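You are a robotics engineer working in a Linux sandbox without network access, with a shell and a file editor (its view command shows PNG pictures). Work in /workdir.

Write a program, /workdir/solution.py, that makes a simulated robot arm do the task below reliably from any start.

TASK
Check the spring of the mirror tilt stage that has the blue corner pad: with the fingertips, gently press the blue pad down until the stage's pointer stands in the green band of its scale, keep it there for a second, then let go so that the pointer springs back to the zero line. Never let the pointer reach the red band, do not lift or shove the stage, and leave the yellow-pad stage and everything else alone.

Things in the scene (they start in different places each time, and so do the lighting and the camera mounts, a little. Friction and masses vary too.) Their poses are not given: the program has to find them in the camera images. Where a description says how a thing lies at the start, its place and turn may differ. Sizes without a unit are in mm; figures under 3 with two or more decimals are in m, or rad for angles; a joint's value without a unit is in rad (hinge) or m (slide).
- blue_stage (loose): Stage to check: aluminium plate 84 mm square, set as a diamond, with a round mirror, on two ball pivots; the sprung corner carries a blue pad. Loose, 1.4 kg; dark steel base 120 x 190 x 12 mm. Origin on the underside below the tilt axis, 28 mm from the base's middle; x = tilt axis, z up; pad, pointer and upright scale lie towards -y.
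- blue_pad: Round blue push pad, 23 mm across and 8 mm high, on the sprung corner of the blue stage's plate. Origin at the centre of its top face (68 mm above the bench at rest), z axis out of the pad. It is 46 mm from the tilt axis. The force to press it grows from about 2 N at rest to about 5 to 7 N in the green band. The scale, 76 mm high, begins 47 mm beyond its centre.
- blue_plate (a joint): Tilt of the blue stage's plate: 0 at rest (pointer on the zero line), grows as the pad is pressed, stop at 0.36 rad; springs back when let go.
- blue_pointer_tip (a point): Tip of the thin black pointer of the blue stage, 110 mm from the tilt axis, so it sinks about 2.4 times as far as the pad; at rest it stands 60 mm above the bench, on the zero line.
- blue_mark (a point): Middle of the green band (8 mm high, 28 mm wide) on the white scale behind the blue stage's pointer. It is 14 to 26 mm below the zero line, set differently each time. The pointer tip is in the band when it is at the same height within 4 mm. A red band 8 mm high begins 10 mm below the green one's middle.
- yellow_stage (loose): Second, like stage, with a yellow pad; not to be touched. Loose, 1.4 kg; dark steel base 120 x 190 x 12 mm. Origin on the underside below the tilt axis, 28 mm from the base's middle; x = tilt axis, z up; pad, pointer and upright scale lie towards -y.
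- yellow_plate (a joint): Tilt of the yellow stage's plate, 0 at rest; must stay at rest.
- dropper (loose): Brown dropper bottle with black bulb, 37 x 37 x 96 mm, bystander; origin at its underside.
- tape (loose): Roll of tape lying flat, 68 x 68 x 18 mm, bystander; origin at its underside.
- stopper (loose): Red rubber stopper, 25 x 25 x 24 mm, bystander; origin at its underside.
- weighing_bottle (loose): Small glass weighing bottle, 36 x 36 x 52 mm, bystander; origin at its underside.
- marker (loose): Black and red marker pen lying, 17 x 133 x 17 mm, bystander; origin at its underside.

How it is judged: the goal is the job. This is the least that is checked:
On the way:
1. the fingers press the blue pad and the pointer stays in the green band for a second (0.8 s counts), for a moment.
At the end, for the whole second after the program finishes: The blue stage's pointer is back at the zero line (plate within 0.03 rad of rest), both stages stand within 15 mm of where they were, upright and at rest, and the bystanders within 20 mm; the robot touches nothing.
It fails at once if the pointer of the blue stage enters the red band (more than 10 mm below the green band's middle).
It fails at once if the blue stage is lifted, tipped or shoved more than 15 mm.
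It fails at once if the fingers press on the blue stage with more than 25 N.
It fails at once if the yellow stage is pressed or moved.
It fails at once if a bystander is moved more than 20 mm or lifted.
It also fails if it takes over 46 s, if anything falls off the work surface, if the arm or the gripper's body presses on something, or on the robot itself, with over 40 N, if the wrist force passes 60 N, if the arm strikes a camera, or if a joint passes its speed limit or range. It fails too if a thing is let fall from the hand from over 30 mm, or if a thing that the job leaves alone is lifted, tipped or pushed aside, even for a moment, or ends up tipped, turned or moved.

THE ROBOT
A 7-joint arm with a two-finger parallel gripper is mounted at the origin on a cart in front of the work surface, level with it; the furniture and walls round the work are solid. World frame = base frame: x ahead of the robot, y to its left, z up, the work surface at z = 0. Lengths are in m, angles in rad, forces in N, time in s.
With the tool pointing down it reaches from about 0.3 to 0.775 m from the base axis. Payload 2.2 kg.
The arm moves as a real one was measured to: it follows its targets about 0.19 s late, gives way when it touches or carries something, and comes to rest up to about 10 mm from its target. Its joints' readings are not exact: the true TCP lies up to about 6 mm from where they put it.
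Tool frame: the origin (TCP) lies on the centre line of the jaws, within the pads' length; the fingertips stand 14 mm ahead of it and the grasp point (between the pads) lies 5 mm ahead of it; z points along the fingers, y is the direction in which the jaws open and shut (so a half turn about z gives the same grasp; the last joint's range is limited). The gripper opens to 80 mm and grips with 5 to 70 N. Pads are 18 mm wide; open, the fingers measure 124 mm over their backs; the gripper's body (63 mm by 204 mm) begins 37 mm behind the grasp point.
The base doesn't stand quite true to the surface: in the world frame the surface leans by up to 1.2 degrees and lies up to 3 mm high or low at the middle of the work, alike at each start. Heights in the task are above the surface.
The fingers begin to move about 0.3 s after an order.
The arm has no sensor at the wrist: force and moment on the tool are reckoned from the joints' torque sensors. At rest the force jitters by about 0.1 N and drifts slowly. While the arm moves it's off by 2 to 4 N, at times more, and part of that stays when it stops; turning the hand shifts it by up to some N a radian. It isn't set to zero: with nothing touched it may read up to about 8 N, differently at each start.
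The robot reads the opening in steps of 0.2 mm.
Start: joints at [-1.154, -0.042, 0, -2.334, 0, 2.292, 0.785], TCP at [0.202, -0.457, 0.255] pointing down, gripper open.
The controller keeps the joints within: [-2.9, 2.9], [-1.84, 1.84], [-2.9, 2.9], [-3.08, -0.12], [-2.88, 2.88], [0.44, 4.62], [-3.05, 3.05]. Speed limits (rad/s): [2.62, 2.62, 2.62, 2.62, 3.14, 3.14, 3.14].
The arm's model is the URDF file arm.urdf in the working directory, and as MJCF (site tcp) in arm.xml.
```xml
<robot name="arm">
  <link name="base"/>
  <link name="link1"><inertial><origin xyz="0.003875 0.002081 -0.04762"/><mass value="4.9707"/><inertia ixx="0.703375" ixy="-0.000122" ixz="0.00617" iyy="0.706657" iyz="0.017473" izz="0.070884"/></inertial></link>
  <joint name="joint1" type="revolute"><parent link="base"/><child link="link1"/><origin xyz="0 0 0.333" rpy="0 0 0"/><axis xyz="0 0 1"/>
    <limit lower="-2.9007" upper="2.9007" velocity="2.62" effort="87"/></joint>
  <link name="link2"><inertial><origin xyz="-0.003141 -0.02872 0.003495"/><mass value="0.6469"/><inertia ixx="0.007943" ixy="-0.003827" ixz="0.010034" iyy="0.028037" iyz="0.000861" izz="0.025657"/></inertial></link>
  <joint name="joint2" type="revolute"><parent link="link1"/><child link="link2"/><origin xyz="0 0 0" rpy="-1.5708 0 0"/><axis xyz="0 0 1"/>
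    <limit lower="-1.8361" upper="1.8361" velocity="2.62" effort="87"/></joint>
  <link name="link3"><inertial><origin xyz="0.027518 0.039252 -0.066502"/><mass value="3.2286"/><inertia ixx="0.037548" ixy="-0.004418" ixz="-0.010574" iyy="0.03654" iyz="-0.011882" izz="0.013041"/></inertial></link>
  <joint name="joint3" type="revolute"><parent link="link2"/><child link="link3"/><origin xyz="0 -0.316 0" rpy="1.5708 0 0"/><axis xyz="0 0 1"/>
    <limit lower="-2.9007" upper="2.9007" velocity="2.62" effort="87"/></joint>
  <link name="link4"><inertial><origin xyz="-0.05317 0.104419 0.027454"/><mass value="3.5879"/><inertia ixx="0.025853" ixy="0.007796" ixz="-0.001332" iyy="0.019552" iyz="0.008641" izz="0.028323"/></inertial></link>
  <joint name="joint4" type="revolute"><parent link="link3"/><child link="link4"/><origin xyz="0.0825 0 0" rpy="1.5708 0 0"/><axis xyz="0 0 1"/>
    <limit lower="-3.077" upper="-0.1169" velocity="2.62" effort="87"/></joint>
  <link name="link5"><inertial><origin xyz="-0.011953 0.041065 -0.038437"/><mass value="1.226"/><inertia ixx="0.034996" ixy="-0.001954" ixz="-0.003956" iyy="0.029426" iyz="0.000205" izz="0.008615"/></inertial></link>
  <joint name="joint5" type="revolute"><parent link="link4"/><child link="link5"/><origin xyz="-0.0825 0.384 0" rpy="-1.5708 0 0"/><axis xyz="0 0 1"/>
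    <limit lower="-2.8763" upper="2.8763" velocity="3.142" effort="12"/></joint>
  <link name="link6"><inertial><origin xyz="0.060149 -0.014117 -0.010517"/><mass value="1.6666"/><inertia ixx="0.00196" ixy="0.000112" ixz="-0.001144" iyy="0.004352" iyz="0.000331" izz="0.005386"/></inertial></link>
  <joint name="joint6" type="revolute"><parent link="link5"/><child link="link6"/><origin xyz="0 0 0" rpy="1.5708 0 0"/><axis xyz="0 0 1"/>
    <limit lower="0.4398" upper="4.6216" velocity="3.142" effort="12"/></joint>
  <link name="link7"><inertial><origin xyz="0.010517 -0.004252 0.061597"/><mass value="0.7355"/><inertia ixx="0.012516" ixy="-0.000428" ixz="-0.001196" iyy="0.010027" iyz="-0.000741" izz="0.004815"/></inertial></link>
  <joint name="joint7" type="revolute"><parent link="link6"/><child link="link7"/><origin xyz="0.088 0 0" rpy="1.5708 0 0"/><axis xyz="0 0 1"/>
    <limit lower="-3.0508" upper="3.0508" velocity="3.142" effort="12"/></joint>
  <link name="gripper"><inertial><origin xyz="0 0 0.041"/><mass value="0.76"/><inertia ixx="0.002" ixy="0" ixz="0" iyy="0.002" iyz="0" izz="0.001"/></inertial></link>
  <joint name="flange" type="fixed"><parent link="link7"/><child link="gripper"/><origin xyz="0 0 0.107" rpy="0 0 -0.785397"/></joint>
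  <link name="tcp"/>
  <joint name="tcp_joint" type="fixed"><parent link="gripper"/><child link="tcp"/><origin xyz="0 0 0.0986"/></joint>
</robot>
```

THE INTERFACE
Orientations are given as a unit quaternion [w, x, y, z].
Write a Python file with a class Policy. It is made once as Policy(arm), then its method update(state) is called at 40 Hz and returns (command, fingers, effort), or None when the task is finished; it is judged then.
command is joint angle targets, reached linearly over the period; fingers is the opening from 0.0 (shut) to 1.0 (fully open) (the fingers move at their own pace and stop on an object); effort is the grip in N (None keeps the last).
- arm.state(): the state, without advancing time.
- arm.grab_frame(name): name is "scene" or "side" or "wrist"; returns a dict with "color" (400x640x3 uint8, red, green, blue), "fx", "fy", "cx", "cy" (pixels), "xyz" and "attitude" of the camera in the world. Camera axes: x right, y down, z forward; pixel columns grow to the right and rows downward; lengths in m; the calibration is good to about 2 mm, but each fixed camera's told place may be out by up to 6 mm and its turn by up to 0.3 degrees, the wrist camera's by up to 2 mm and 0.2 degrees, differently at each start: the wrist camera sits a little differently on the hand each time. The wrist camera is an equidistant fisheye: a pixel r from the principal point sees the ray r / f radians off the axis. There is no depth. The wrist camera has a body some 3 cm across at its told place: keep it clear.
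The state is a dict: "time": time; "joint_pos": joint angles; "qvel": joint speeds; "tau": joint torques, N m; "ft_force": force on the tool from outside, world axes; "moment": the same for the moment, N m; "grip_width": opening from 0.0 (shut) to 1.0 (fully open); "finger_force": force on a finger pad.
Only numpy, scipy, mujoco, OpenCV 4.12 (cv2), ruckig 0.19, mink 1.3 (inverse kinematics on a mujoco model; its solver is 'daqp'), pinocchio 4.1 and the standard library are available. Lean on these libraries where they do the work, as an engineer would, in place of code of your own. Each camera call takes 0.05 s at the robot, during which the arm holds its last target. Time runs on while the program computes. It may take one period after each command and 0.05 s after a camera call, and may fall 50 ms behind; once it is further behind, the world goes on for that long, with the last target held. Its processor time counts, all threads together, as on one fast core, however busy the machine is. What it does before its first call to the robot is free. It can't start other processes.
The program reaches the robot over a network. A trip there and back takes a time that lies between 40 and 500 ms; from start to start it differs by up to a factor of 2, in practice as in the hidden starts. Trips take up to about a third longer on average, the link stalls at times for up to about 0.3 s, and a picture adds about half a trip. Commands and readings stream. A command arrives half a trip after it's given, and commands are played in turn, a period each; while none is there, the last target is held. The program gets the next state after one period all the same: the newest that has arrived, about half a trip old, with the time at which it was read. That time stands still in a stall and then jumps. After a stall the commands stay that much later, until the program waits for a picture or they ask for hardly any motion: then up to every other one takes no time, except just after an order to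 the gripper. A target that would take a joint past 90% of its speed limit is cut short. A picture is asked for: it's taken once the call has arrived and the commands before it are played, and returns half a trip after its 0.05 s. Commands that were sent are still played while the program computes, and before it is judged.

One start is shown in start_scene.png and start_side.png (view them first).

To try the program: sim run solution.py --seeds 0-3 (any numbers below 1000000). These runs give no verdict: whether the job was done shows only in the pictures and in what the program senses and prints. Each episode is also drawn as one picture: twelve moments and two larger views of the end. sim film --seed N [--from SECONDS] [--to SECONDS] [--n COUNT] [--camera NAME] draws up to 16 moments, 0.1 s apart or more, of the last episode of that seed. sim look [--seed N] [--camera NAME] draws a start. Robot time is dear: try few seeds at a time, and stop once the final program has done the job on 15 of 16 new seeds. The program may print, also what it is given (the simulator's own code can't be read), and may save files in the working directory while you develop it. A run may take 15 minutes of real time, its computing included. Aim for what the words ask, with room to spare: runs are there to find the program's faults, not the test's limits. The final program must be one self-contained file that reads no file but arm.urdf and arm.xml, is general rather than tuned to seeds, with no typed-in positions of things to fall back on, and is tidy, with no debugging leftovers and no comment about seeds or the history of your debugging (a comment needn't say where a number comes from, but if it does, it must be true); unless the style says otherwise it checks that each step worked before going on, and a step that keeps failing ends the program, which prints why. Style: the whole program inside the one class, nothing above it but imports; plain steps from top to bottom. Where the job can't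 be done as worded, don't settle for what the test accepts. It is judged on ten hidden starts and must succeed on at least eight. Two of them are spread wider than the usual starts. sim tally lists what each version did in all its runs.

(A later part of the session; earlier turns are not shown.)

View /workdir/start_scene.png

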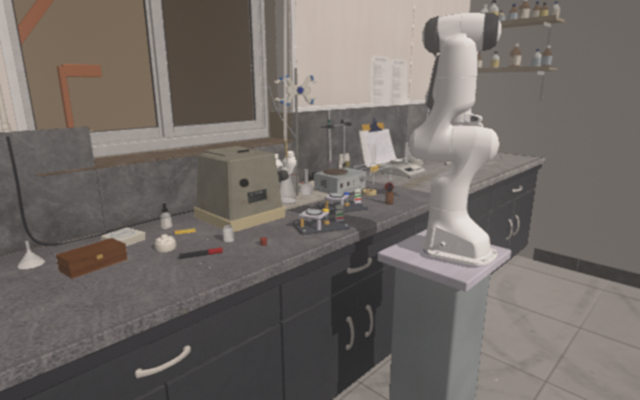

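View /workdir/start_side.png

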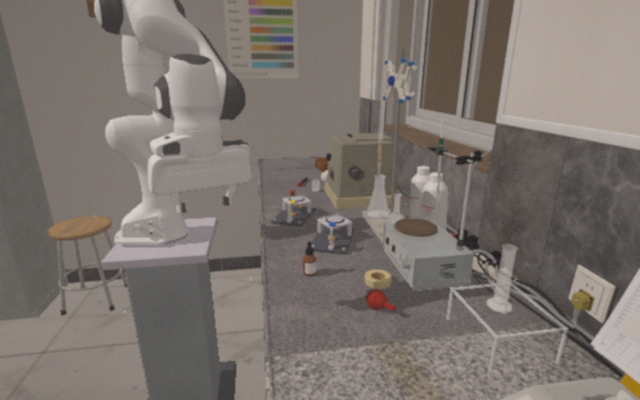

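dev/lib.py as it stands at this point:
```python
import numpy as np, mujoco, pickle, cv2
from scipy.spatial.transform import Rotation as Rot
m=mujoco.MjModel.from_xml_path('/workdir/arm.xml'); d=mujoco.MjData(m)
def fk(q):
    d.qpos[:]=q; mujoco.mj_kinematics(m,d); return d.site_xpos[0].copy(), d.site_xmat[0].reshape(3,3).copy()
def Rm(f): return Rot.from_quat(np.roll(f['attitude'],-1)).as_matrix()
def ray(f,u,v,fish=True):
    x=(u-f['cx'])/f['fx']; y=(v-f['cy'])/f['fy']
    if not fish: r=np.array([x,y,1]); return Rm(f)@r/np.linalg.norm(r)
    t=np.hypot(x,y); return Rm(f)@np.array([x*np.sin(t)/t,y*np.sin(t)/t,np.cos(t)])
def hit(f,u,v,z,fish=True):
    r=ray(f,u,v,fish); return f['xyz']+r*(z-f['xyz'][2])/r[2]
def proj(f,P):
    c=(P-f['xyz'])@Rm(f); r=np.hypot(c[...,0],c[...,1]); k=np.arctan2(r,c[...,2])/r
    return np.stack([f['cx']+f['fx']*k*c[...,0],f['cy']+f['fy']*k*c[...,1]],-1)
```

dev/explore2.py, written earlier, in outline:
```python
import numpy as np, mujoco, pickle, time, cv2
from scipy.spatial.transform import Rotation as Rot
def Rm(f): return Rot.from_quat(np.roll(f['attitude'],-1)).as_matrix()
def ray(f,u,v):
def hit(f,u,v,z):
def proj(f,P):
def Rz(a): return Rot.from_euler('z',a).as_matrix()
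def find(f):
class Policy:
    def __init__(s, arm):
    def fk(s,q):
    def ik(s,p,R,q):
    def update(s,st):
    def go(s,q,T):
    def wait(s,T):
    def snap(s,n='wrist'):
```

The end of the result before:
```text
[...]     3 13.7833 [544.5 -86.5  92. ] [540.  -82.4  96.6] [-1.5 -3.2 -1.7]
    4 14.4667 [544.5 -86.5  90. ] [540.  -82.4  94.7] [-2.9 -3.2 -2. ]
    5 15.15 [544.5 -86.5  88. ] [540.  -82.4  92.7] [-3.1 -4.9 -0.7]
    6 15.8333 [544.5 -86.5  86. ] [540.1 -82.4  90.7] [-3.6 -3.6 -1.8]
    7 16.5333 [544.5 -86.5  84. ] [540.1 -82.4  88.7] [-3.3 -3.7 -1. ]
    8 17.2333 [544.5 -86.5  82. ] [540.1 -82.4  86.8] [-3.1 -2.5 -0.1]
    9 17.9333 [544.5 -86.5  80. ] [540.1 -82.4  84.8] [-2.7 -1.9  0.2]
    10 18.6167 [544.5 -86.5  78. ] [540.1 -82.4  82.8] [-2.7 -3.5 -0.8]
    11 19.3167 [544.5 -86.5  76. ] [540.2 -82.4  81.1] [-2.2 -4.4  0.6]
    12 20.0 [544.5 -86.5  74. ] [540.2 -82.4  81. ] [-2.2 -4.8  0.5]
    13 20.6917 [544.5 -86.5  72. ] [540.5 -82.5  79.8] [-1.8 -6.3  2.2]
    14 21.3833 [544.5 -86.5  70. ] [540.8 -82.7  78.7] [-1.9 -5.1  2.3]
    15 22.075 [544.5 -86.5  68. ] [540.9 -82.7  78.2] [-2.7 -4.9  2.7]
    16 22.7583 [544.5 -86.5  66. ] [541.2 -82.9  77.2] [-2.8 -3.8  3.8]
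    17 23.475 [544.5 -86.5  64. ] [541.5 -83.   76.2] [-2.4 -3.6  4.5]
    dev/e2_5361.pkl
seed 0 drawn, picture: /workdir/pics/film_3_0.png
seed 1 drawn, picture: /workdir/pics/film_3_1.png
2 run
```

```bash
cd /workdir; python -c "
import pickle,cv2,numpy as np
for k,n in enumerate(('4531','5361')):
    fr,log=pickle.load(open(f'dev/e2_{n}.pkl','rb'))
    ims=[fr[i][1]['color'][...,::-1] for i in (0,1,2,5,16,-2)]
    cv2.imwrite(f'/tmp/a{k}.png',cv2.resize(np.vstack([np.hstack(ims[i:i+2]) for i in (0,2,4)]),None,fx=1.3,fy=1.3,interpolation=cv2.INTER_CUBIC))"
```

View /tmp/a0.png

View /tmp/a1.png

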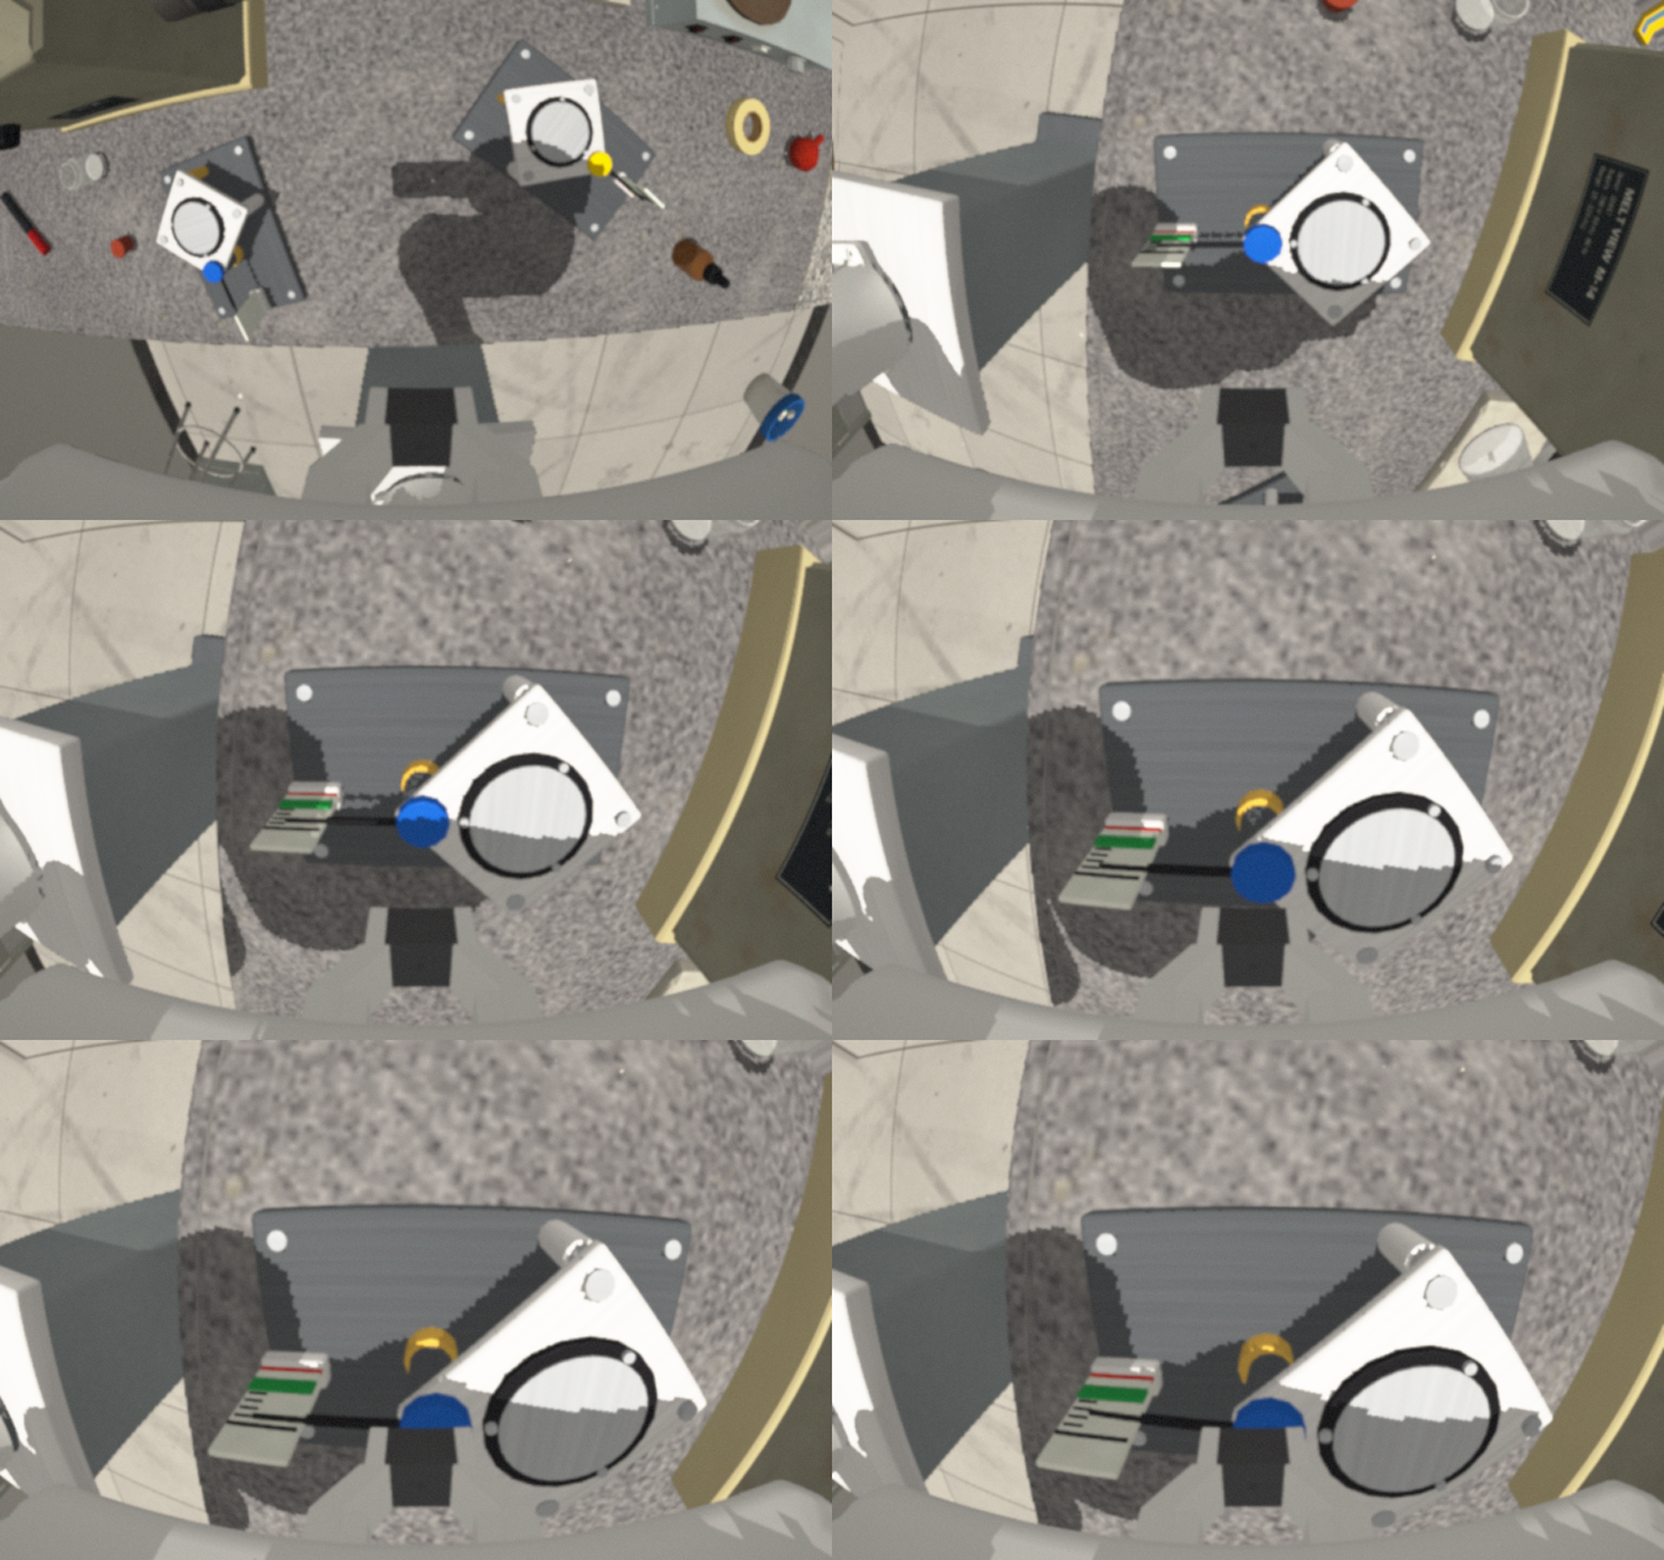

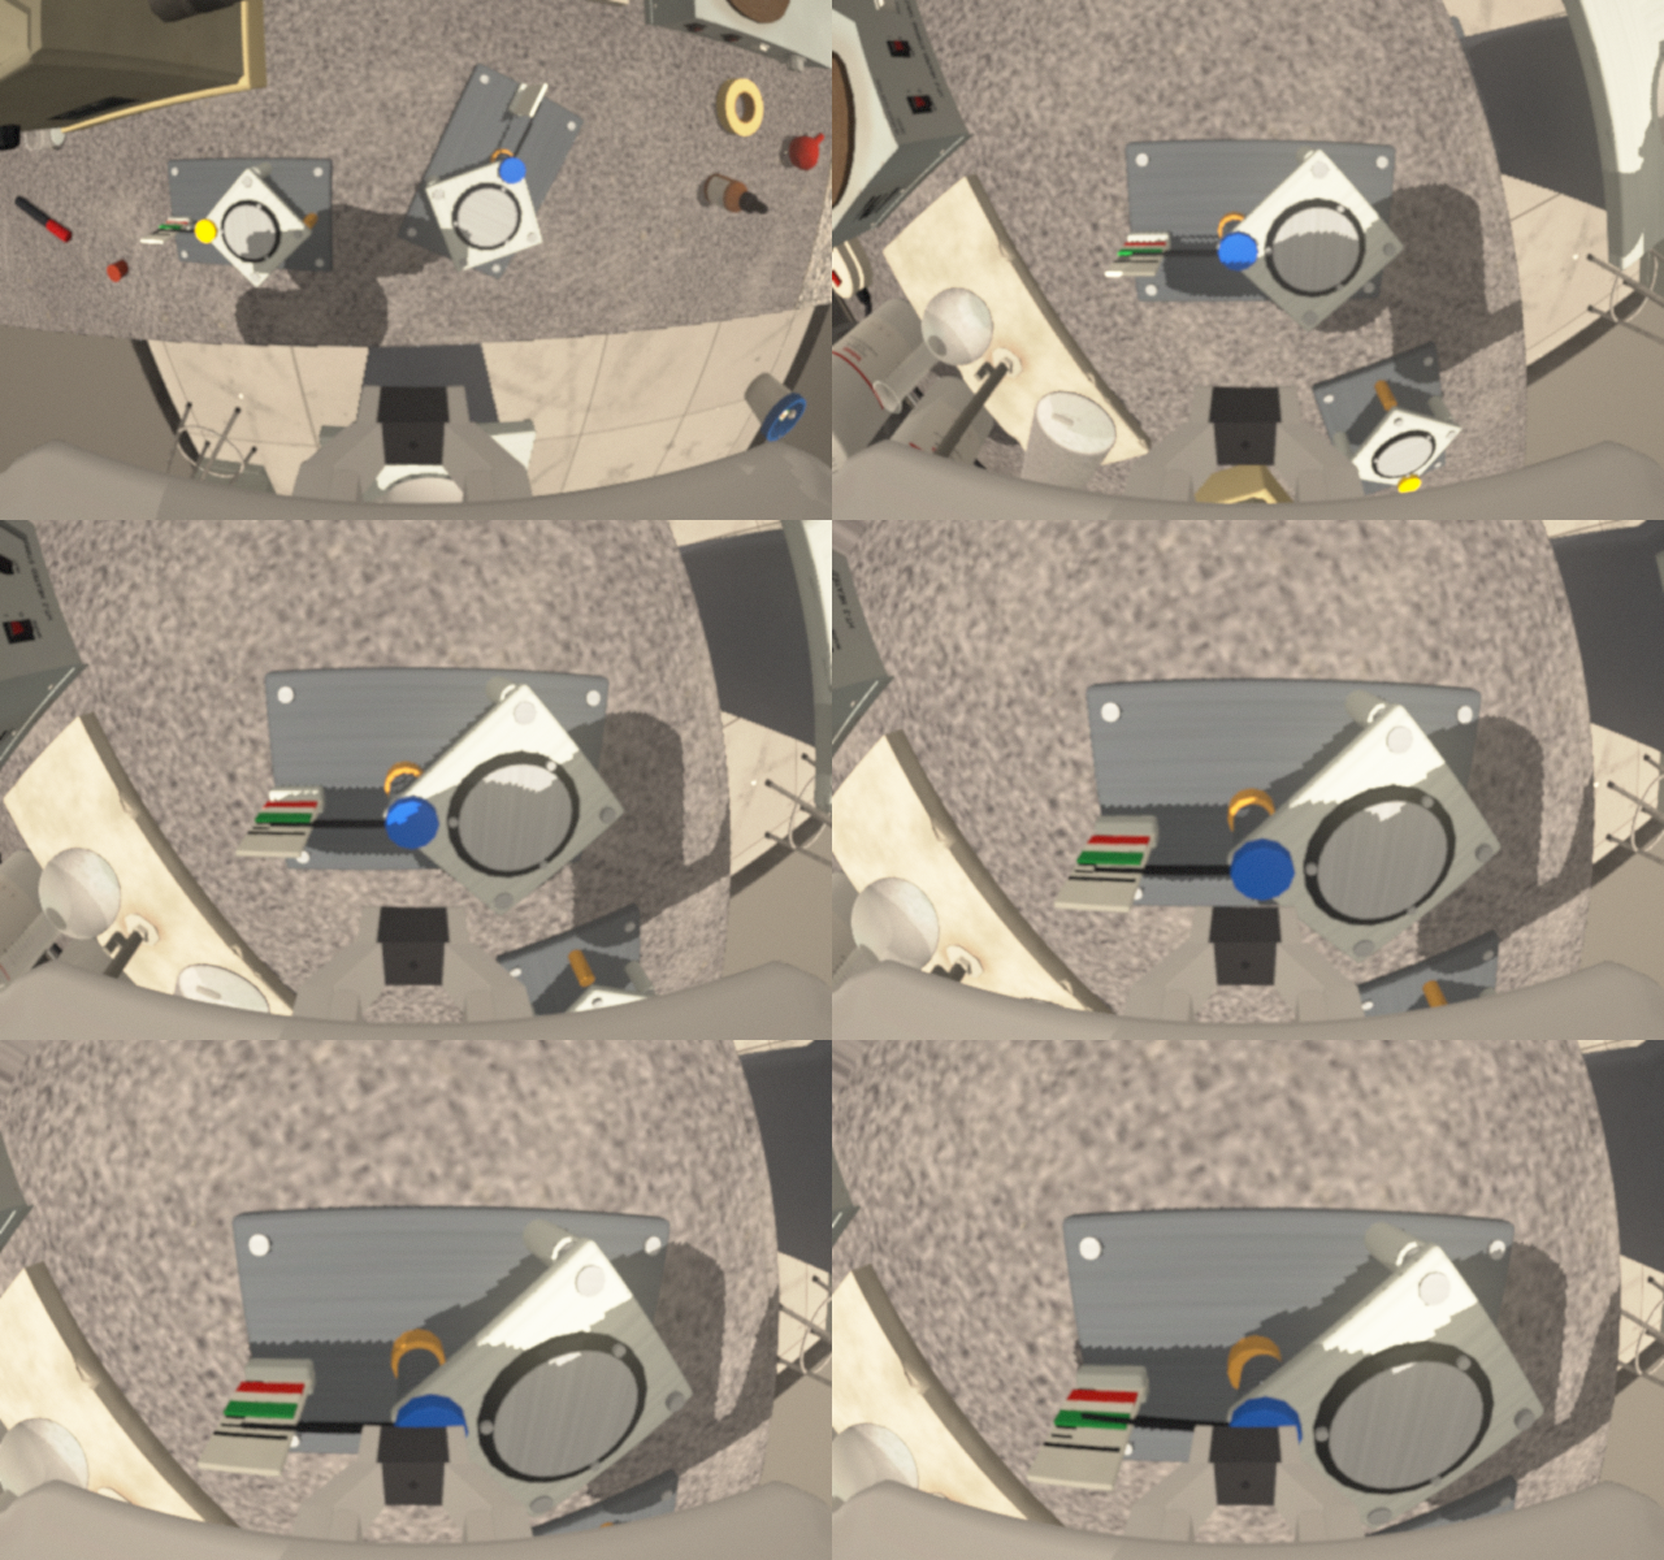

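```bash
cd /workdir; cat > dev/rect2.py <<'E'
import sys; sys.path.insert(0,'dev')
from lib import *
from explore2 import find,Rz
rows=[]
for n in ('4531','5361'):
    fr,log=pickle.load(open(f'dev/e2_{n}.pkl','rb'))
    p,yaw=find(fr[5][1]); R=Rz(yaw); o=p+R@[0,.046,-.065]
    Y,Z=np.meshgrid(np.arange(-50,-135,-.2),np.arange(85,0,-.2)); out=[]
    for i in (2,5,16,-2):
        f=fr[i][1]
        P=o+np.stack([0*Y,Y,Z],-1)@R.T/1e3
        im=cv2.remap(f['color'],proj(f,P).astype('f4'),None,cv2.INTER_CUBIC)[...,::-1].copy()
        im[25::50,::8]=(0,0,255); im[::8,::50]=(0,0,255); out.append(im); print(R.T@(f['xyz']-o))
    rows.append(np.hstack(out))
cv2.imwrite('/tmp/a.png',cv2.convertScaleAbs(np.vstack(rows),alpha=1.4))
E
python dev/rect2.py
```

View /tmp/a.png

```text
(np.float32(131.36008), array([0.45280756, 0.20752796, 0.065     ]), np.float64(-1.3615926535897915))
[-0.07831993 -0.04730619  0.21611583]
[-0.0809007  -0.05086172  0.18128519]
[-0.08063505 -0.05224597  0.16191107]
[-0.08064216 -0.05314152  0.15607802]
(np.float32(85.75322), array([ 0.53531652, -0.08114441,  0.065     ]), np.float64(1.1584073464102111))
[-0.07799557 -0.04539562  0.21617669]
[-0.08074085 -0.04981272  0.1830845 ]
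[-0.08076426 -0.04971486  0.16168277]
[-0.08087253 -0.05079443  0.15505502]
```

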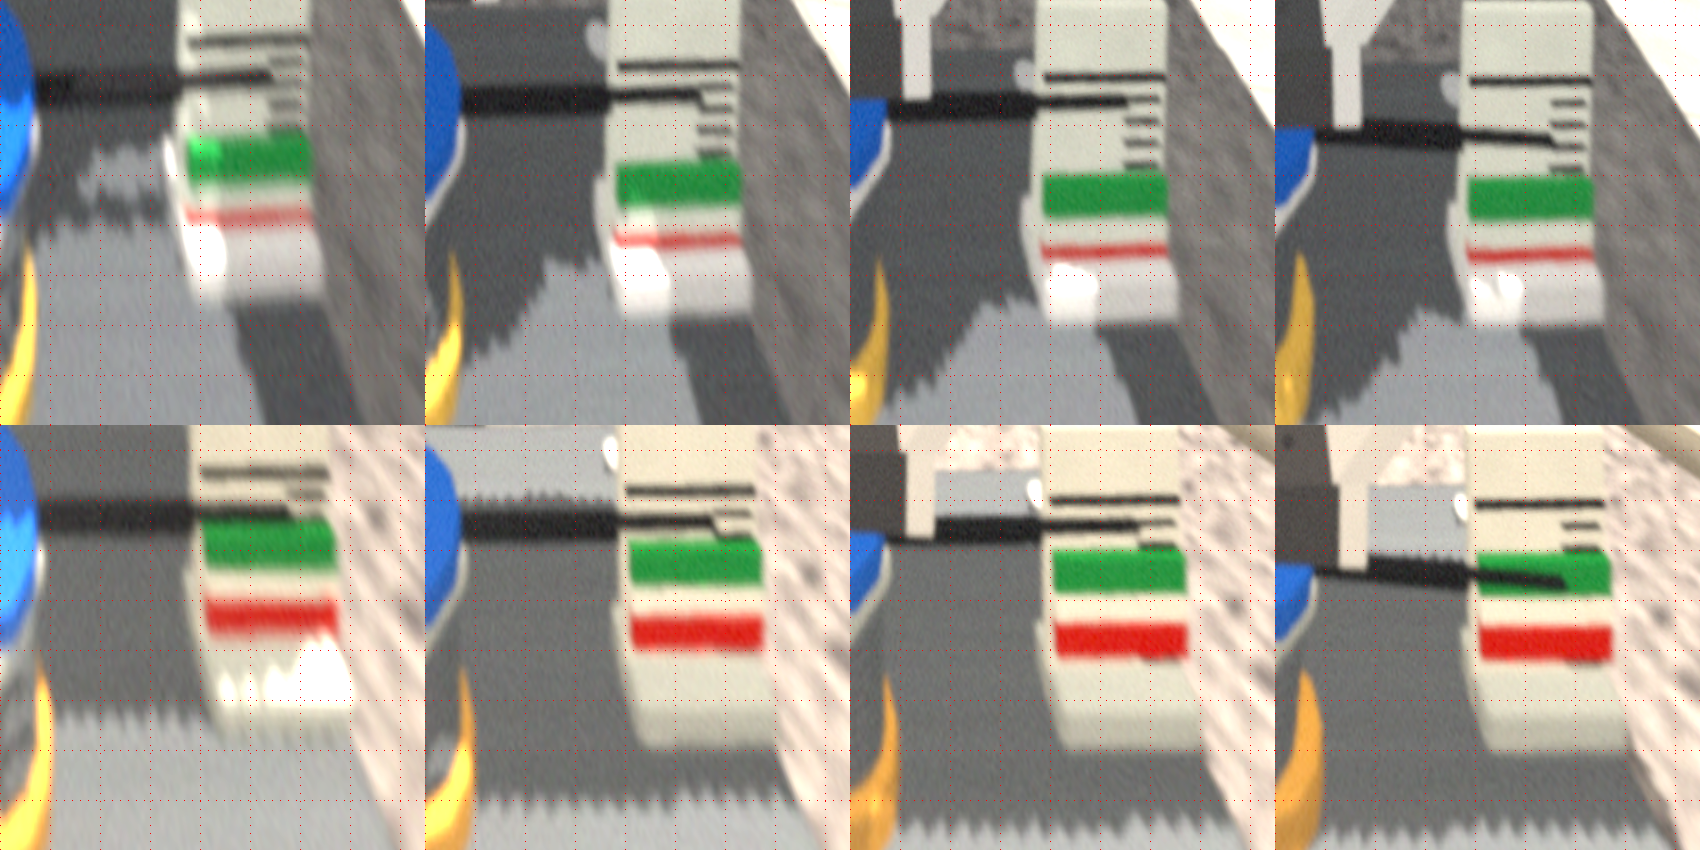

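```bash
cd /workdir; cat > solution.py <<'E'
import cv2
import mink
import mujoco
import numpy as np
import ruckig
from scipy import ndimage, signal
from scipy.spatial.transform import Rotation


class Policy:
    """Presses the blue pad with shut fingers while the wrist camera reads the scale.

    Stage frame: origin on the bench below the tilt axis, x along that axis, z up,
    pad and scale towards -y. The scale is printed on the side that faces -x.
    """

    PERIOD = 0.025

    # The stage, in its own frame (m).
    PAD_TOP = np.array([0.0, -0.046, 0.068])
    PAD_MIDDLE = np.array([0.0, -0.046, 0.063])  # middle of the pad's outline as seen from above
    PAD_RADIUS = 0.0115
    POINTER_LENGTH = 0.110
    ZERO_HEIGHT = 0.060
    SCALE_MIDDLE_Y = -0.107
    SCALE_FACE_X = 0.0044  # the pointer swings in the plane x = 0, in front of this face

    # The hand (m, rad). Heights are those of the fingertips above the pad.
    FINGERTIP = 0.014
    PRESS_OFFSET = np.array([0.0, -0.005, 0.0])  # keeps the fingers' edge off the mirror's ring
    SURVEY_TCP = np.array([0.50, 0.0, 0.33])  # middle of the arm's reach
    HIGH, LOW, READY = 0.160, 0.028, 0.005
    LAST_JOINT_LIMIT = 2.93

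    # The press (m, N, s).
    AIM_TOLERANCE = 0.0012
    HOLD_TOLERANCE = 0.0025
    STEP_GAIN = 0.33  # hand step per pointer error: under 1 / lever ratio, so it can't overshoot
    STEP_LIMITS = (0.0005, 0.0035)
    PRESS_FORCE_LIMIT = 16.0
    BUMP_FORCE = 22.0
    HOLD_TIME = 1.2
    DEADLINE = 41.0

    def __init__(self, arm):
        self.model = mujoco.MjModel.from_xml_path("arm.xml")
        self.kinematics = mink.Configuration(self.model)
        self.arm = arm
        self.state = None
        self.command = None
        self.sag = np.zeros(3)  # what must be added to a TCP target for the soft arm to get there
        self.way_out = None
        self.program = self.run()

    def update(self, state):
        self.state = state
        if self.command is None:
            self.command = np.array(state["joint_pos"])
        try:
            next(self.program)
        except StopIteration:
            return None
        return self.command, 0.0, 20.0

    # ------------------------------------------------------------------ the job

    def run(self):
        try:
            yield from self.check_spring()
        except RuntimeError as reason:
            print(f"Stopped: {reason}")
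        if self.way_out is not None:
            yield from self.move_joints(self.way_out, speed=0.6, guarded=False)
            yield from self.wait(0.4)

    def check_spring(self):
        # 1. Shut the fingers and find the blue stage from above.
        pad, yaw = yield from self.survey()
        if self.state["grip_width"] > 0.05:
            raise RuntimeError("the fingers did not shut")

        # 2. Go above the pad, with the camera on the printed side of the scale.
        yield from self.move_joints(self.facing_scale(pad, yaw), speed=1.6)
        yield from self.wait(0.4)
        self.way_out = self.command
        high_frame, pad, yaw = yield from self.look_again(pad)
        hand = self.tool_pose(self.facing_scale(pad, yaw))[1]

        # 3. Look from close by. The two lines of sight give the pad's place and height.
        yield from self.move_tool(self.above(pad, yaw, self.LOW), hand, speed=0.8)
        low_frame, low_pad, yaw = yield from self.look_again(pad)
        pad = self.triangulate((high_frame["xyz"], pad), (low_frame["xyz"], low_pad))
        if np.linalg.norm(pad - low_pad) > 0.020:
            raise RuntimeError("the two views of the pad disagree")

        # 4. Line the fingertips up just over the pad and read the scale at rest.
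        yield from self.line_up(self.above(pad, yaw, self.READY), hand)
        rest, green = yield from self.read_scale(pad, yaw)
        if abs(rest) > 0.003:
            raise RuntimeError(f"the pointer is {rest * 1e3:.1f} mm off the zero line at rest")
        print(f"The green band is {green * 1e3:.1f} mm below the zero line.")

        # 5. Press until the pointer stands in the green band, and keep it there.
        yield from self.press(pad, yaw, hand, green)

        # 6. Let go and see that the pointer has sprung back.
        self.sag[2] = 0.0
        yield from self.move_tool(self.above(pad, yaw, self.LOW), hand, speed=0.15)
        drop, _ = yield from self.read_scale(pad, yaw)
        if abs(drop) > 0.003:
            raise RuntimeError(f"the pointer stays {drop * 1e3:.1f} mm below the zero line")
        print(f"Done: the pointer is back at the zero line ({drop * 1e3:+.1f} mm).")

    def survey(self):
        """Look down on the bench, ahead and then to each side, until the blue stage is seen."""
        ahead = self.solve(self.SURVEY_TCP, self.pointing_down(0.0),
                           np.r_[0.0, self.command[1:]])
        for turn in (0.0, -0.4, 0.4):
            yield from self.move_joints(np.r_[ahead[0] + turn, ahead[1:]], speed=1.2)
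            yield from self.wait(0.4)
            found = self.find_stage(self.arm.grab_frame("wrist"))
            if found is not None:
                return found
        raise RuntimeError("no stage with a blue pad is to be seen")

    def look_again(self, expected_pad):
        for _ in range(3):
            frame = self.arm.grab_frame("wrist")
            found = self.find_stage(frame)
            if found is not None and np.linalg.norm(found[0] - expected_pad) < 0.035:
                return frame, *found
            yield from self.wait(0.2)
        raise RuntimeError("the blue pad is not where it was seen before")

    def line_up(self, goal, hand):
        """Bring the TCP to the goal, making up for how far the arm rests from its target."""
        for _ in range(5):
            yield from self.move_tool(goal, hand, speed=0.3)
            miss = goal - self.tool_pose(self.state["joint_pos"])[0]
            if np.linalg.norm(miss[:2]) < 0.002 and abs(miss[2]) < 0.006:
                return
            self.sag += 0.8 * miss
        if np.linalg.norm(miss[:2]) > 0.004 or abs(miss[2]) > 0.010:
            raise RuntimeError("the fingertips can't be lined up with the pad")

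    def press(self, pad, yaw, hand, green):
        """Step, look, step; done when every look for HOLD_TIME shows the pointer in the band."""
        goal = self.above(pad, yaw, self.READY)
        floor = self.above(pad, yaw, 0.0)[2] - green / 2.4 - 0.008
        free_force = self.state["ft_force"][2]
        held_since = None
        while self.state["time"] < self.DEADLINE:
            drop, _ = yield from self.read_scale(pad, yaw)
            now = self.arm.state()["time"]
            error = green - drop
            force = self.state["ft_force"][2] - free_force
            if abs(error) < (self.AIM_TOLERANCE if held_since is None else self.HOLD_TOLERANCE):
                held_since = now if held_since is None else held_since
                if now - held_since >= self.HOLD_TIME:
                    print(f"Held at {drop * 1e3:.1f} mm for {now - held_since:.1f} s "
                          f"with about {force:.0f} N.")
                    return
                yield from self.wait(0.2)
                continue
            held_since = None
            if force > self.PRESS_FORCE_LIMIT:
                raise RuntimeError(f"the pad does not give way to {force:.0f} N")
            if self.tool_pose(self.state["joint_pos"])[0][2] < floor:
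                raise RuntimeError("the pointer does not follow the fingers")
            goal[2] -= np.sign(error) * np.clip(self.STEP_GAIN * abs(error), *self.STEP_LIMITS)
            yield from self.move_tool(goal, hand, speed=0.08)
        raise RuntimeError("the pointer did not settle in the green band in time")

    def read_scale(self, pad, yaw):
        for _ in range(4):
            reading = self.measure_scale(self.arm.grab_frame("wrist"), pad, yaw)
            if reading is not None:
                return reading
            yield from self.wait(0.1)
        raise RuntimeError("the scale can't be read")

    # ------------------------------------------------------------------- vision

    def find_stage(self, frame):
        """The pad's middle, taken to be at its nominal height, and the stage's yaw; or None."""
        hsv = cv2.cvtColor(frame["color"], cv2.COLOR_RGB2HSV)
        blue = cv2.inRange(hsv, (98, 120, 35), (128, 255, 255))
        grey = frame["color"].mean(axis=2).astype(np.float32)

        # Seen from the pad, the stage is a black ring between a pale mirror and a pale plate.
        around = np.linspace(0, 2 * np.pi, 36, endpoint=False)
        circles = np.array([np.c_[r * np.cos(around), r * np.sin(around), np.full(36, z)]
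                            for r, z in ((0.023, 0.065), (0.029, 0.063), (0.036, 0.060))])
        yaws = np.radians(np.arange(-180, 180, 1.0))
        turns = Rotation.from_euler("z", yaws[:, None]).as_matrix()
        pattern = (circles.reshape(-1, 3) - self.PAD_MIDDLE) @ turns.transpose(0, 2, 1)

        best, best_contrast = None, 0.25
        for contour in cv2.findContours(blue, cv2.RETR_EXTERNAL, cv2.CHAIN_APPROX_NONE)[0]:
            if cv2.contourArea(contour) < 40:
                continue
            rays = self.rays(frame, cv2.convexHull(contour)[:, 0])
            if rays[:, 2].max() > -0.3:
                continue
            outline = frame["xyz"] + rays * (self.PAD_MIDDLE[2] - frame["xyz"][2]) / rays[:, 2:]
            moments = cv2.moments((outline[:, :2] * 1e3).astype(np.float32))
            if not 0.6 < moments["m00"] / (np.pi * (self.PAD_RADIUS * 1e3) ** 2) < 2.4:
                continue
            pad = np.r_[np.array([moments["m10"], moments["m01"]]) / moments["m00"] / 1e3,
                        self.PAD_MIDDLE[2]]
            mirror, ring, plate = np.split(self.sample(frame, grey, pad + pattern), 3, axis=1)
            pale = np.minimum(mirror, plate)
            contrast = ((pale - ring) / (pale + ring + 1.0)).mean(axis=1)
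            contrast = ndimage.gaussian_filter1d(contrast, 1.5, mode="wrap")
            if contrast.max() > best_contrast:
                best, best_contrast = (pad, yaws[contrast.argmax()]), contrast.max()
        return best

    def measure_scale(self, frame, pad, yaw):
        """How far the pointer's tip and the green band's middle are below the zero line; or None."""
        # Redraw the scale's face as if seen square on: rows run down, columns away from the pad.
        cell = 0.00025
        ys, zs = np.arange(-0.082, -0.132, -cell), np.arange(0.072, 0.010, -cell)
        turn = Rotation.from_euler("z", yaw).as_matrix()
        origin = pad - turn @ self.PAD_MIDDLE
        face = np.stack(np.broadcast_arrays(self.SCALE_FACE_X, ys, zs[:, None]), axis=-1)
        picture = self.sample(frame, frame["color"].astype(np.float32), origin + face @ turn.T)

        # The green band. Its far end, which the pointer never covers, gives its height.
        greenness = picture[..., 1] - np.maximum(picture[..., 0], picture[..., 2])
        is_green = greenness > max(10.0, 0.4 * np.percentile(greenness, 97))
        columns = np.flatnonzero(is_green.sum(axis=0) * cell > 0.002)
        if len(columns) == 0 or not 0.020 < np.ptp(columns) * cell < 0.034:
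            return None
        band_y = ys[columns[[0, -1]]].mean()
        far_end = greenness[:, np.abs(ys - (band_y - 0.009)) < 0.002].mean(axis=1)
        band_z = zs[far_end > 0.5 * far_end.max()].mean()

        # The near half has no ticks: its only black lines are the zero line and the pointer.
        strip_y = band_y + 0.006
        brightness = picture.max(axis=2)[:, np.abs(ys - strip_y) < 0.003].mean(axis=1)
        darkness = -np.log(ndimage.gaussian_filter1d(brightness, 1.0) + 5.0)
        _, lines = signal.find_peaks(darkness, prominence=0.2, wlen=int(0.008 / cell), width=0)
        line_z = zs[0] - cell * (lines["left_ips"] + lines["right_ips"]) / 2
        strength = lines["prominences"]
        on_top = (np.abs(line_z - band_z - 0.020) < 0.008) & (line_z > self.ZERO_HEIGHT - 0.008)
        if not on_top.any():
            return None
        zero_z = line_z[on_top].max()
        below = (line_z < zero_z - 0.002) & (line_z > band_z - 0.022)
        if not below.any():
            return None
        pointer_z = line_z[below][strength[below].argmax()]

        # Take out the parallax: follow the line of sight back to the plane the pointer swings in.
        seen = np.array([self.SCALE_FACE_X, strip_y, pointer_z])
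        sight = turn.T @ (frame["xyz"] - origin) - seen
        point = seen - sight * seen[0] / sight[0]
        axis_y = band_y - self.SCALE_MIDDLE_Y
        tilt = np.arctan2(zero_z - point[2], axis_y - point[1])
        return self.POINTER_LENGTH * np.sin(tilt), zero_z - band_z

    @staticmethod
    def triangulate(*sights):
        """The point nearest to lines of sight, each given as (camera, a point on the line)."""
        across = [np.eye(3) - np.outer(p - c, p - c) / np.sum((p - c) ** 2) for c, p in sights]
        return np.linalg.solve(sum(across), sum(a @ c for a, (c, _) in zip(across, sights)))

    @staticmethod
    def camera_axes(frame):
        return Rotation.from_quat(np.roll(frame["attitude"], -1)).as_matrix()

    def rays(self, frame, pixels):
        """World directions seen by pixels of the fisheye."""
        offset = (pixels - [frame["cx"], frame["cy"]]) / [frame["fx"], frame["fy"]]
        angle = np.linalg.norm(offset, axis=1, keepdims=True)
        return np.c_[offset * np.sinc(angle / np.pi), np.cos(angle)] @ self.camera_axes(frame).T

    def sample(self, frame, image, points):
        """The fisheye image's values at a grid of world points."""
        x, y, z = np.moveaxis((points - frame["xyz"]) @ self.camera_axes(frame), -1, 0)
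        radius = np.hypot(x, y) + 1e-12
        scale = np.arctan2(radius, z) / radius
        columns = (frame["cx"] + frame["fx"] * scale * x).astype(np.float32)
        rows = (frame["cy"] + frame["fy"] * scale * y).astype(np.float32)
        return cv2.remap(image, columns, rows, cv2.INTER_LINEAR)

    # ------------------------------------------------------------------- motion

    def above(self, pad, yaw, height):
        """Where the TCP is when the fingertips are this high over the pressing point."""
        offset = self.PAD_TOP - self.PAD_MIDDLE + self.PRESS_OFFSET
        return pad + Rotation.from_euler("z", yaw).apply(offset) + [0, 0, height + self.FINGERTIP]

    def facing_scale(self, pad, yaw):
        """Joints for the high look, the camera as near the stage's -x as the last joint allows."""
        bearing = np.arctan2(pad[1], pad[0])
        last = (bearing + np.pi / 4 - yaw) % (2 * np.pi) - np.pi
        last = np.clip(last, -self.LAST_JOINT_LIMIT, self.LAST_JOINT_LIMIT)
        hand = self.pointing_down(bearing + np.pi / 4 - last)
        guess = np.r_[bearing, self.command[1:6], last]
        return self.solve(self.above(pad, yaw, self.HIGH), hand, guess)

    @staticmethod
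    def pointing_down(heading):
        """Tool axes with the fingers down and the camera towards the heading."""
        return Rotation.from_euler("xz", [np.pi, heading]).as_matrix()

    def tool_pose(self, joints):
        self.kinematics.update(np.asarray(joints))
        pose = self.kinematics.get_transform_frame_to_world("tcp", "site")
        return pose.translation(), pose.rotation().as_matrix()

    def solve(self, position, axes, guess):
        task = mink.FrameTask("tcp", "site", position_cost=1.0, orientation_cost=0.5)
        task.set_target(mink.SE3.from_rotation_and_translation(mink.SO3.from_matrix(axes), position))
        self.kinematics.update(guess)
        for _ in range(40):
            if np.linalg.norm(task.compute_error(self.kinematics)) < 2e-5:
                return self.kinematics.q
            step = mink.solve_ik(self.kinematics, [task], 1.0, "daqp", damping=1e-4)
            self.kinematics.integrate_inplace(step, 1.0)
        raise RuntimeError(f"{np.round(position, 3)} is out of reach")

    def move_tool(self, position, axes, speed):
        yield from self.move_joints(self.solve(position + self.sag, axes, self.command), speed)
        yield from self.wait(0.4)

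    def move_joints(self, target, speed, guarded=True):
        """A smooth move along a straight line in joint space, broken off if the hand bumps."""
        motion = ruckig.InputParameter(7)
        motion.current_position = self.command
        motion.target_position = target
        motion.max_velocity = [speed] * 7
        motion.max_acceleration = [1.0 + 2.0 * speed] * 7
        motion.max_jerk = [20.0] * 7
        motion.synchronization = ruckig.Synchronization.Phase
        path = ruckig.Trajectory(7)
        ruckig.Ruckig(7).calculate(motion, path)
        start_force = np.array(self.state["ft_force"])
        for time in np.arange(self.PERIOD, path.duration + self.PERIOD, self.PERIOD):
            if guarded and np.linalg.norm(self.state["ft_force"] - start_force) > self.BUMP_FORCE:
                raise RuntimeError("the hand bumped into something")
            self.command = np.array(path.at_time(min(time, path.duration))[0])
            yield

    def wait(self, duration):
        for _ in range(round(duration / self.PERIOD)):
            yield
E
cat > dev/off.py <<'E'
import sys,time; sys.path.insert(0,'dev'); sys.path.insert(0,'.')
from lib import *
from solution import Policy
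np.set_printoptions(precision=4,suppress=True,linewidth=170)
P=Policy(None)
for n in ('4531','5361'):
    fr,log=pickle.load(open(f'dev/e2_{n}.pkl','rb'))
    r=[]
    for i in (0,1,2,5):
        t=time.process_time(); r.append(P.find_stage(fr[i][1])); print(r[-1],time.process_time()-t)
    pad=P.triangulate((fr[1][1]['xyz'],r[1][0]),(fr[5][1]['xyz'],r[3][0])); yaw=r[3][1]; print(pad)
    for _,f,st in fr[2:]:
        t=time.process_time(); x=P.measure_scale(f,pad,yaw); print(round(fk(st['joint_pos'])[0][2]*1e3,1),None if x is None else np.array(x)*1e3,round(time.process_time()-t,3))
P.command=log[0][1]; t=time.process_time(); P.command=P.solve(P.SURVEY_TCP,P.pointing_down(0.),np.r_[0,P.command[1:]]); print(P.command,time.process_time()-t)
for y in np.arange(-3,3.2,.7): print(P.facing_scale(np.array([.38,-.2,.063]),y), P.facing_scale(np.array([.65,.2,.063]),y))
E
python dev/off.py
```

```text
(array([0.4467, 0.2012, 0.063 ]), np.float64(-1.3439035240356338)) 0.021156348999999963
(array([0.4535, 0.2052, 0.063 ]), np.float64(-1.3264502315156905)) 0.011456394000000092
(array([0.4534, 0.2054, 0.063 ]), np.float64(-1.3264502315156905)) 0.011306307999999987
(array([0.4533, 0.2056, 0.063 ]), np.float64(-1.3264502315156905)) 0.011764479999999855
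[0.4536 0.2048 0.0618]
137.5 [ 0.016  27.0435] 0.012
102.5 [ 0.008  26.5694] 0.008
102.5 [ 0.0196 26.651 ] 0.008
102.5 [ 0.0194 26.6394] 0.008
102.6 [ 0.0192 26.7817] 0.008
101.0 [-0.0521 26.414 ] 0.008
99.0 [-0.0183 26.5213] 0.007
97.0 [ 0.031  26.6377] 0.008
95.0 [ 0.041  26.3349] 0.008
93.0 [ 0.0051 26.625 ] 0.007
91.0 [-0.066  26.5723] 0.007
89.0 [-0.023  26.4244] 0.007
87.0 [ 0.0603 26.5306] 0.007
85.0 [-0.0432 26.3286] 0.007
83.0 [ 0.0548 26.315 ] 0.008
81.0 [-0.1012 26.3302] 0.008
80.1 [ 0.1164 26.4978] 0.008
80.1 [ 0.1202 26.4957] 0.008
79.5 [ 1.5289 26.4046] 0.008
78.4 [ 4.7227 26.4265] 0.008
77.3 [ 7.8379 26.3409] 0.008
113.5 [-0.0132 26.5734] 0.008
(array([ 0.5385, -0.0806,  0.063 ]), np.float64(1.117010721276371)) 0.011946117000000145
(array([ 0.5374, -0.08  ,  0.063 ]), np.float64(1.1693705988362009)) 0.01103483400000016
(array([ 0.5367, -0.0794,  0.063 ]), np.float64(1.1868238913561442)) 0.010961833999999948
(array([ 0.5361, -0.0793,  0.063 ]), np.float64(1.1868238913561442)) 0.011966099000000119
[ 0.5364 -0.0803  0.0644]
137.1 [ 0.5528 16.5024] 0.008
102.6 [ 0.1693 15.7933] 0.007
104.2 [ 0.0917 15.8521] 0.007
104.2 [ 0.1018 15.9914] 0.007
102.2 [ 0.1081 15.9083] 0.007
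100.4 [ 0.1604 15.8022] 0.007
98.5 [ 0.1723 15.66  ] 0.007
96.5 [ 0.1151 15.6333] 0.007
94.5 [ 0.0904 15.6323] 0.007
92.5 [ 0.1812 15.6304] 0.007
90.5 [ 0.0354 15.5701] 0.007
88.6 [ 0.164  15.5905] 0.007
86.6 [ 0.1322 15.4739] 0.007
84.6 [ 0.0958 15.3933] 0.007
82.6 [ 0.1142 15.543 ] 0.007
81.1 [ 0.1634 15.3631] 0.007
81.0 [ 0.2324 15.3429] 0.007
79.8 [ 2.8492 15.3863] 0.007
78.7 [ 5.0472 15.4018] 0.007
78.2 [ 6.686  15.3889] 0.008
77.2 [ 9.237  15.3764] 0.007
76.2 [11.809  15.4853] 0.007
110.9 [ 0.4429 16.1416] 0.007
[-0.0005 -0.137   0.0005 -2.2345  0.0001  2.0975  0.7853] 0.0018790580000001
[-0.4803 -0.2315  0.0054 -2.5837  0.0017  2.3523  0.1675] [ 0.3023  0.4873  0.0041 -1.6216 -0.0023  2.109   0.9509]
[-0.4834 -0.2373  0.0018 -2.5897  0.0006  2.3524 -0.5383] [ 0.3017  0.4767  0.0036 -1.6386 -0.002   2.1152  0.2498]
[-0.4871 -0.2362 -0.0026 -2.5886 -0.0009  2.3524 -1.2452] [ 0.2995  0.4699  0.0016 -1.6493 -0.0009  2.1192 -0.4548]
[-0.4897 -0.2287 -0.0056 -2.5809 -0.0018  2.3522 -1.95  ] [ 0.2967  0.4702 -0.0011 -1.6489  0.0006  2.1191 -1.1607]
[-0.4898 -0.2184 -0.0058 -2.5703 -0.0018  2.3519 -2.6505] [ 0.2946  0.4773 -0.003  -1.6376  0.0016  2.1149 -1.8651]
[-0.4876 -0.2102 -0.0033 -2.5618 -0.001   2.3516  2.9243] [ 0.2941  0.488  -0.0034 -1.6205  0.0018  2.1085 -2.566 ]
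[-0.4841 -0.2079  0.001  -2.5593  0.0003  2.3514  2.2436] [ 0.2956  0.4973 -0.002  -1.6057  0.0011  2.103   2.9248]
[-0.4809 -0.2124  0.0048 -2.564   0.0014  2.3516  1.5498] [ 0.2983  0.5007  0.0005 -1.6003 -0.0003  2.101   2.3259]
[-0.4794 -0.2218  0.0066 -2.5738  0.002   2.352   0.8526] [ 0.301   0.4967  0.0029 -1.6067 -0.0016  2.1034  1.6313]
```

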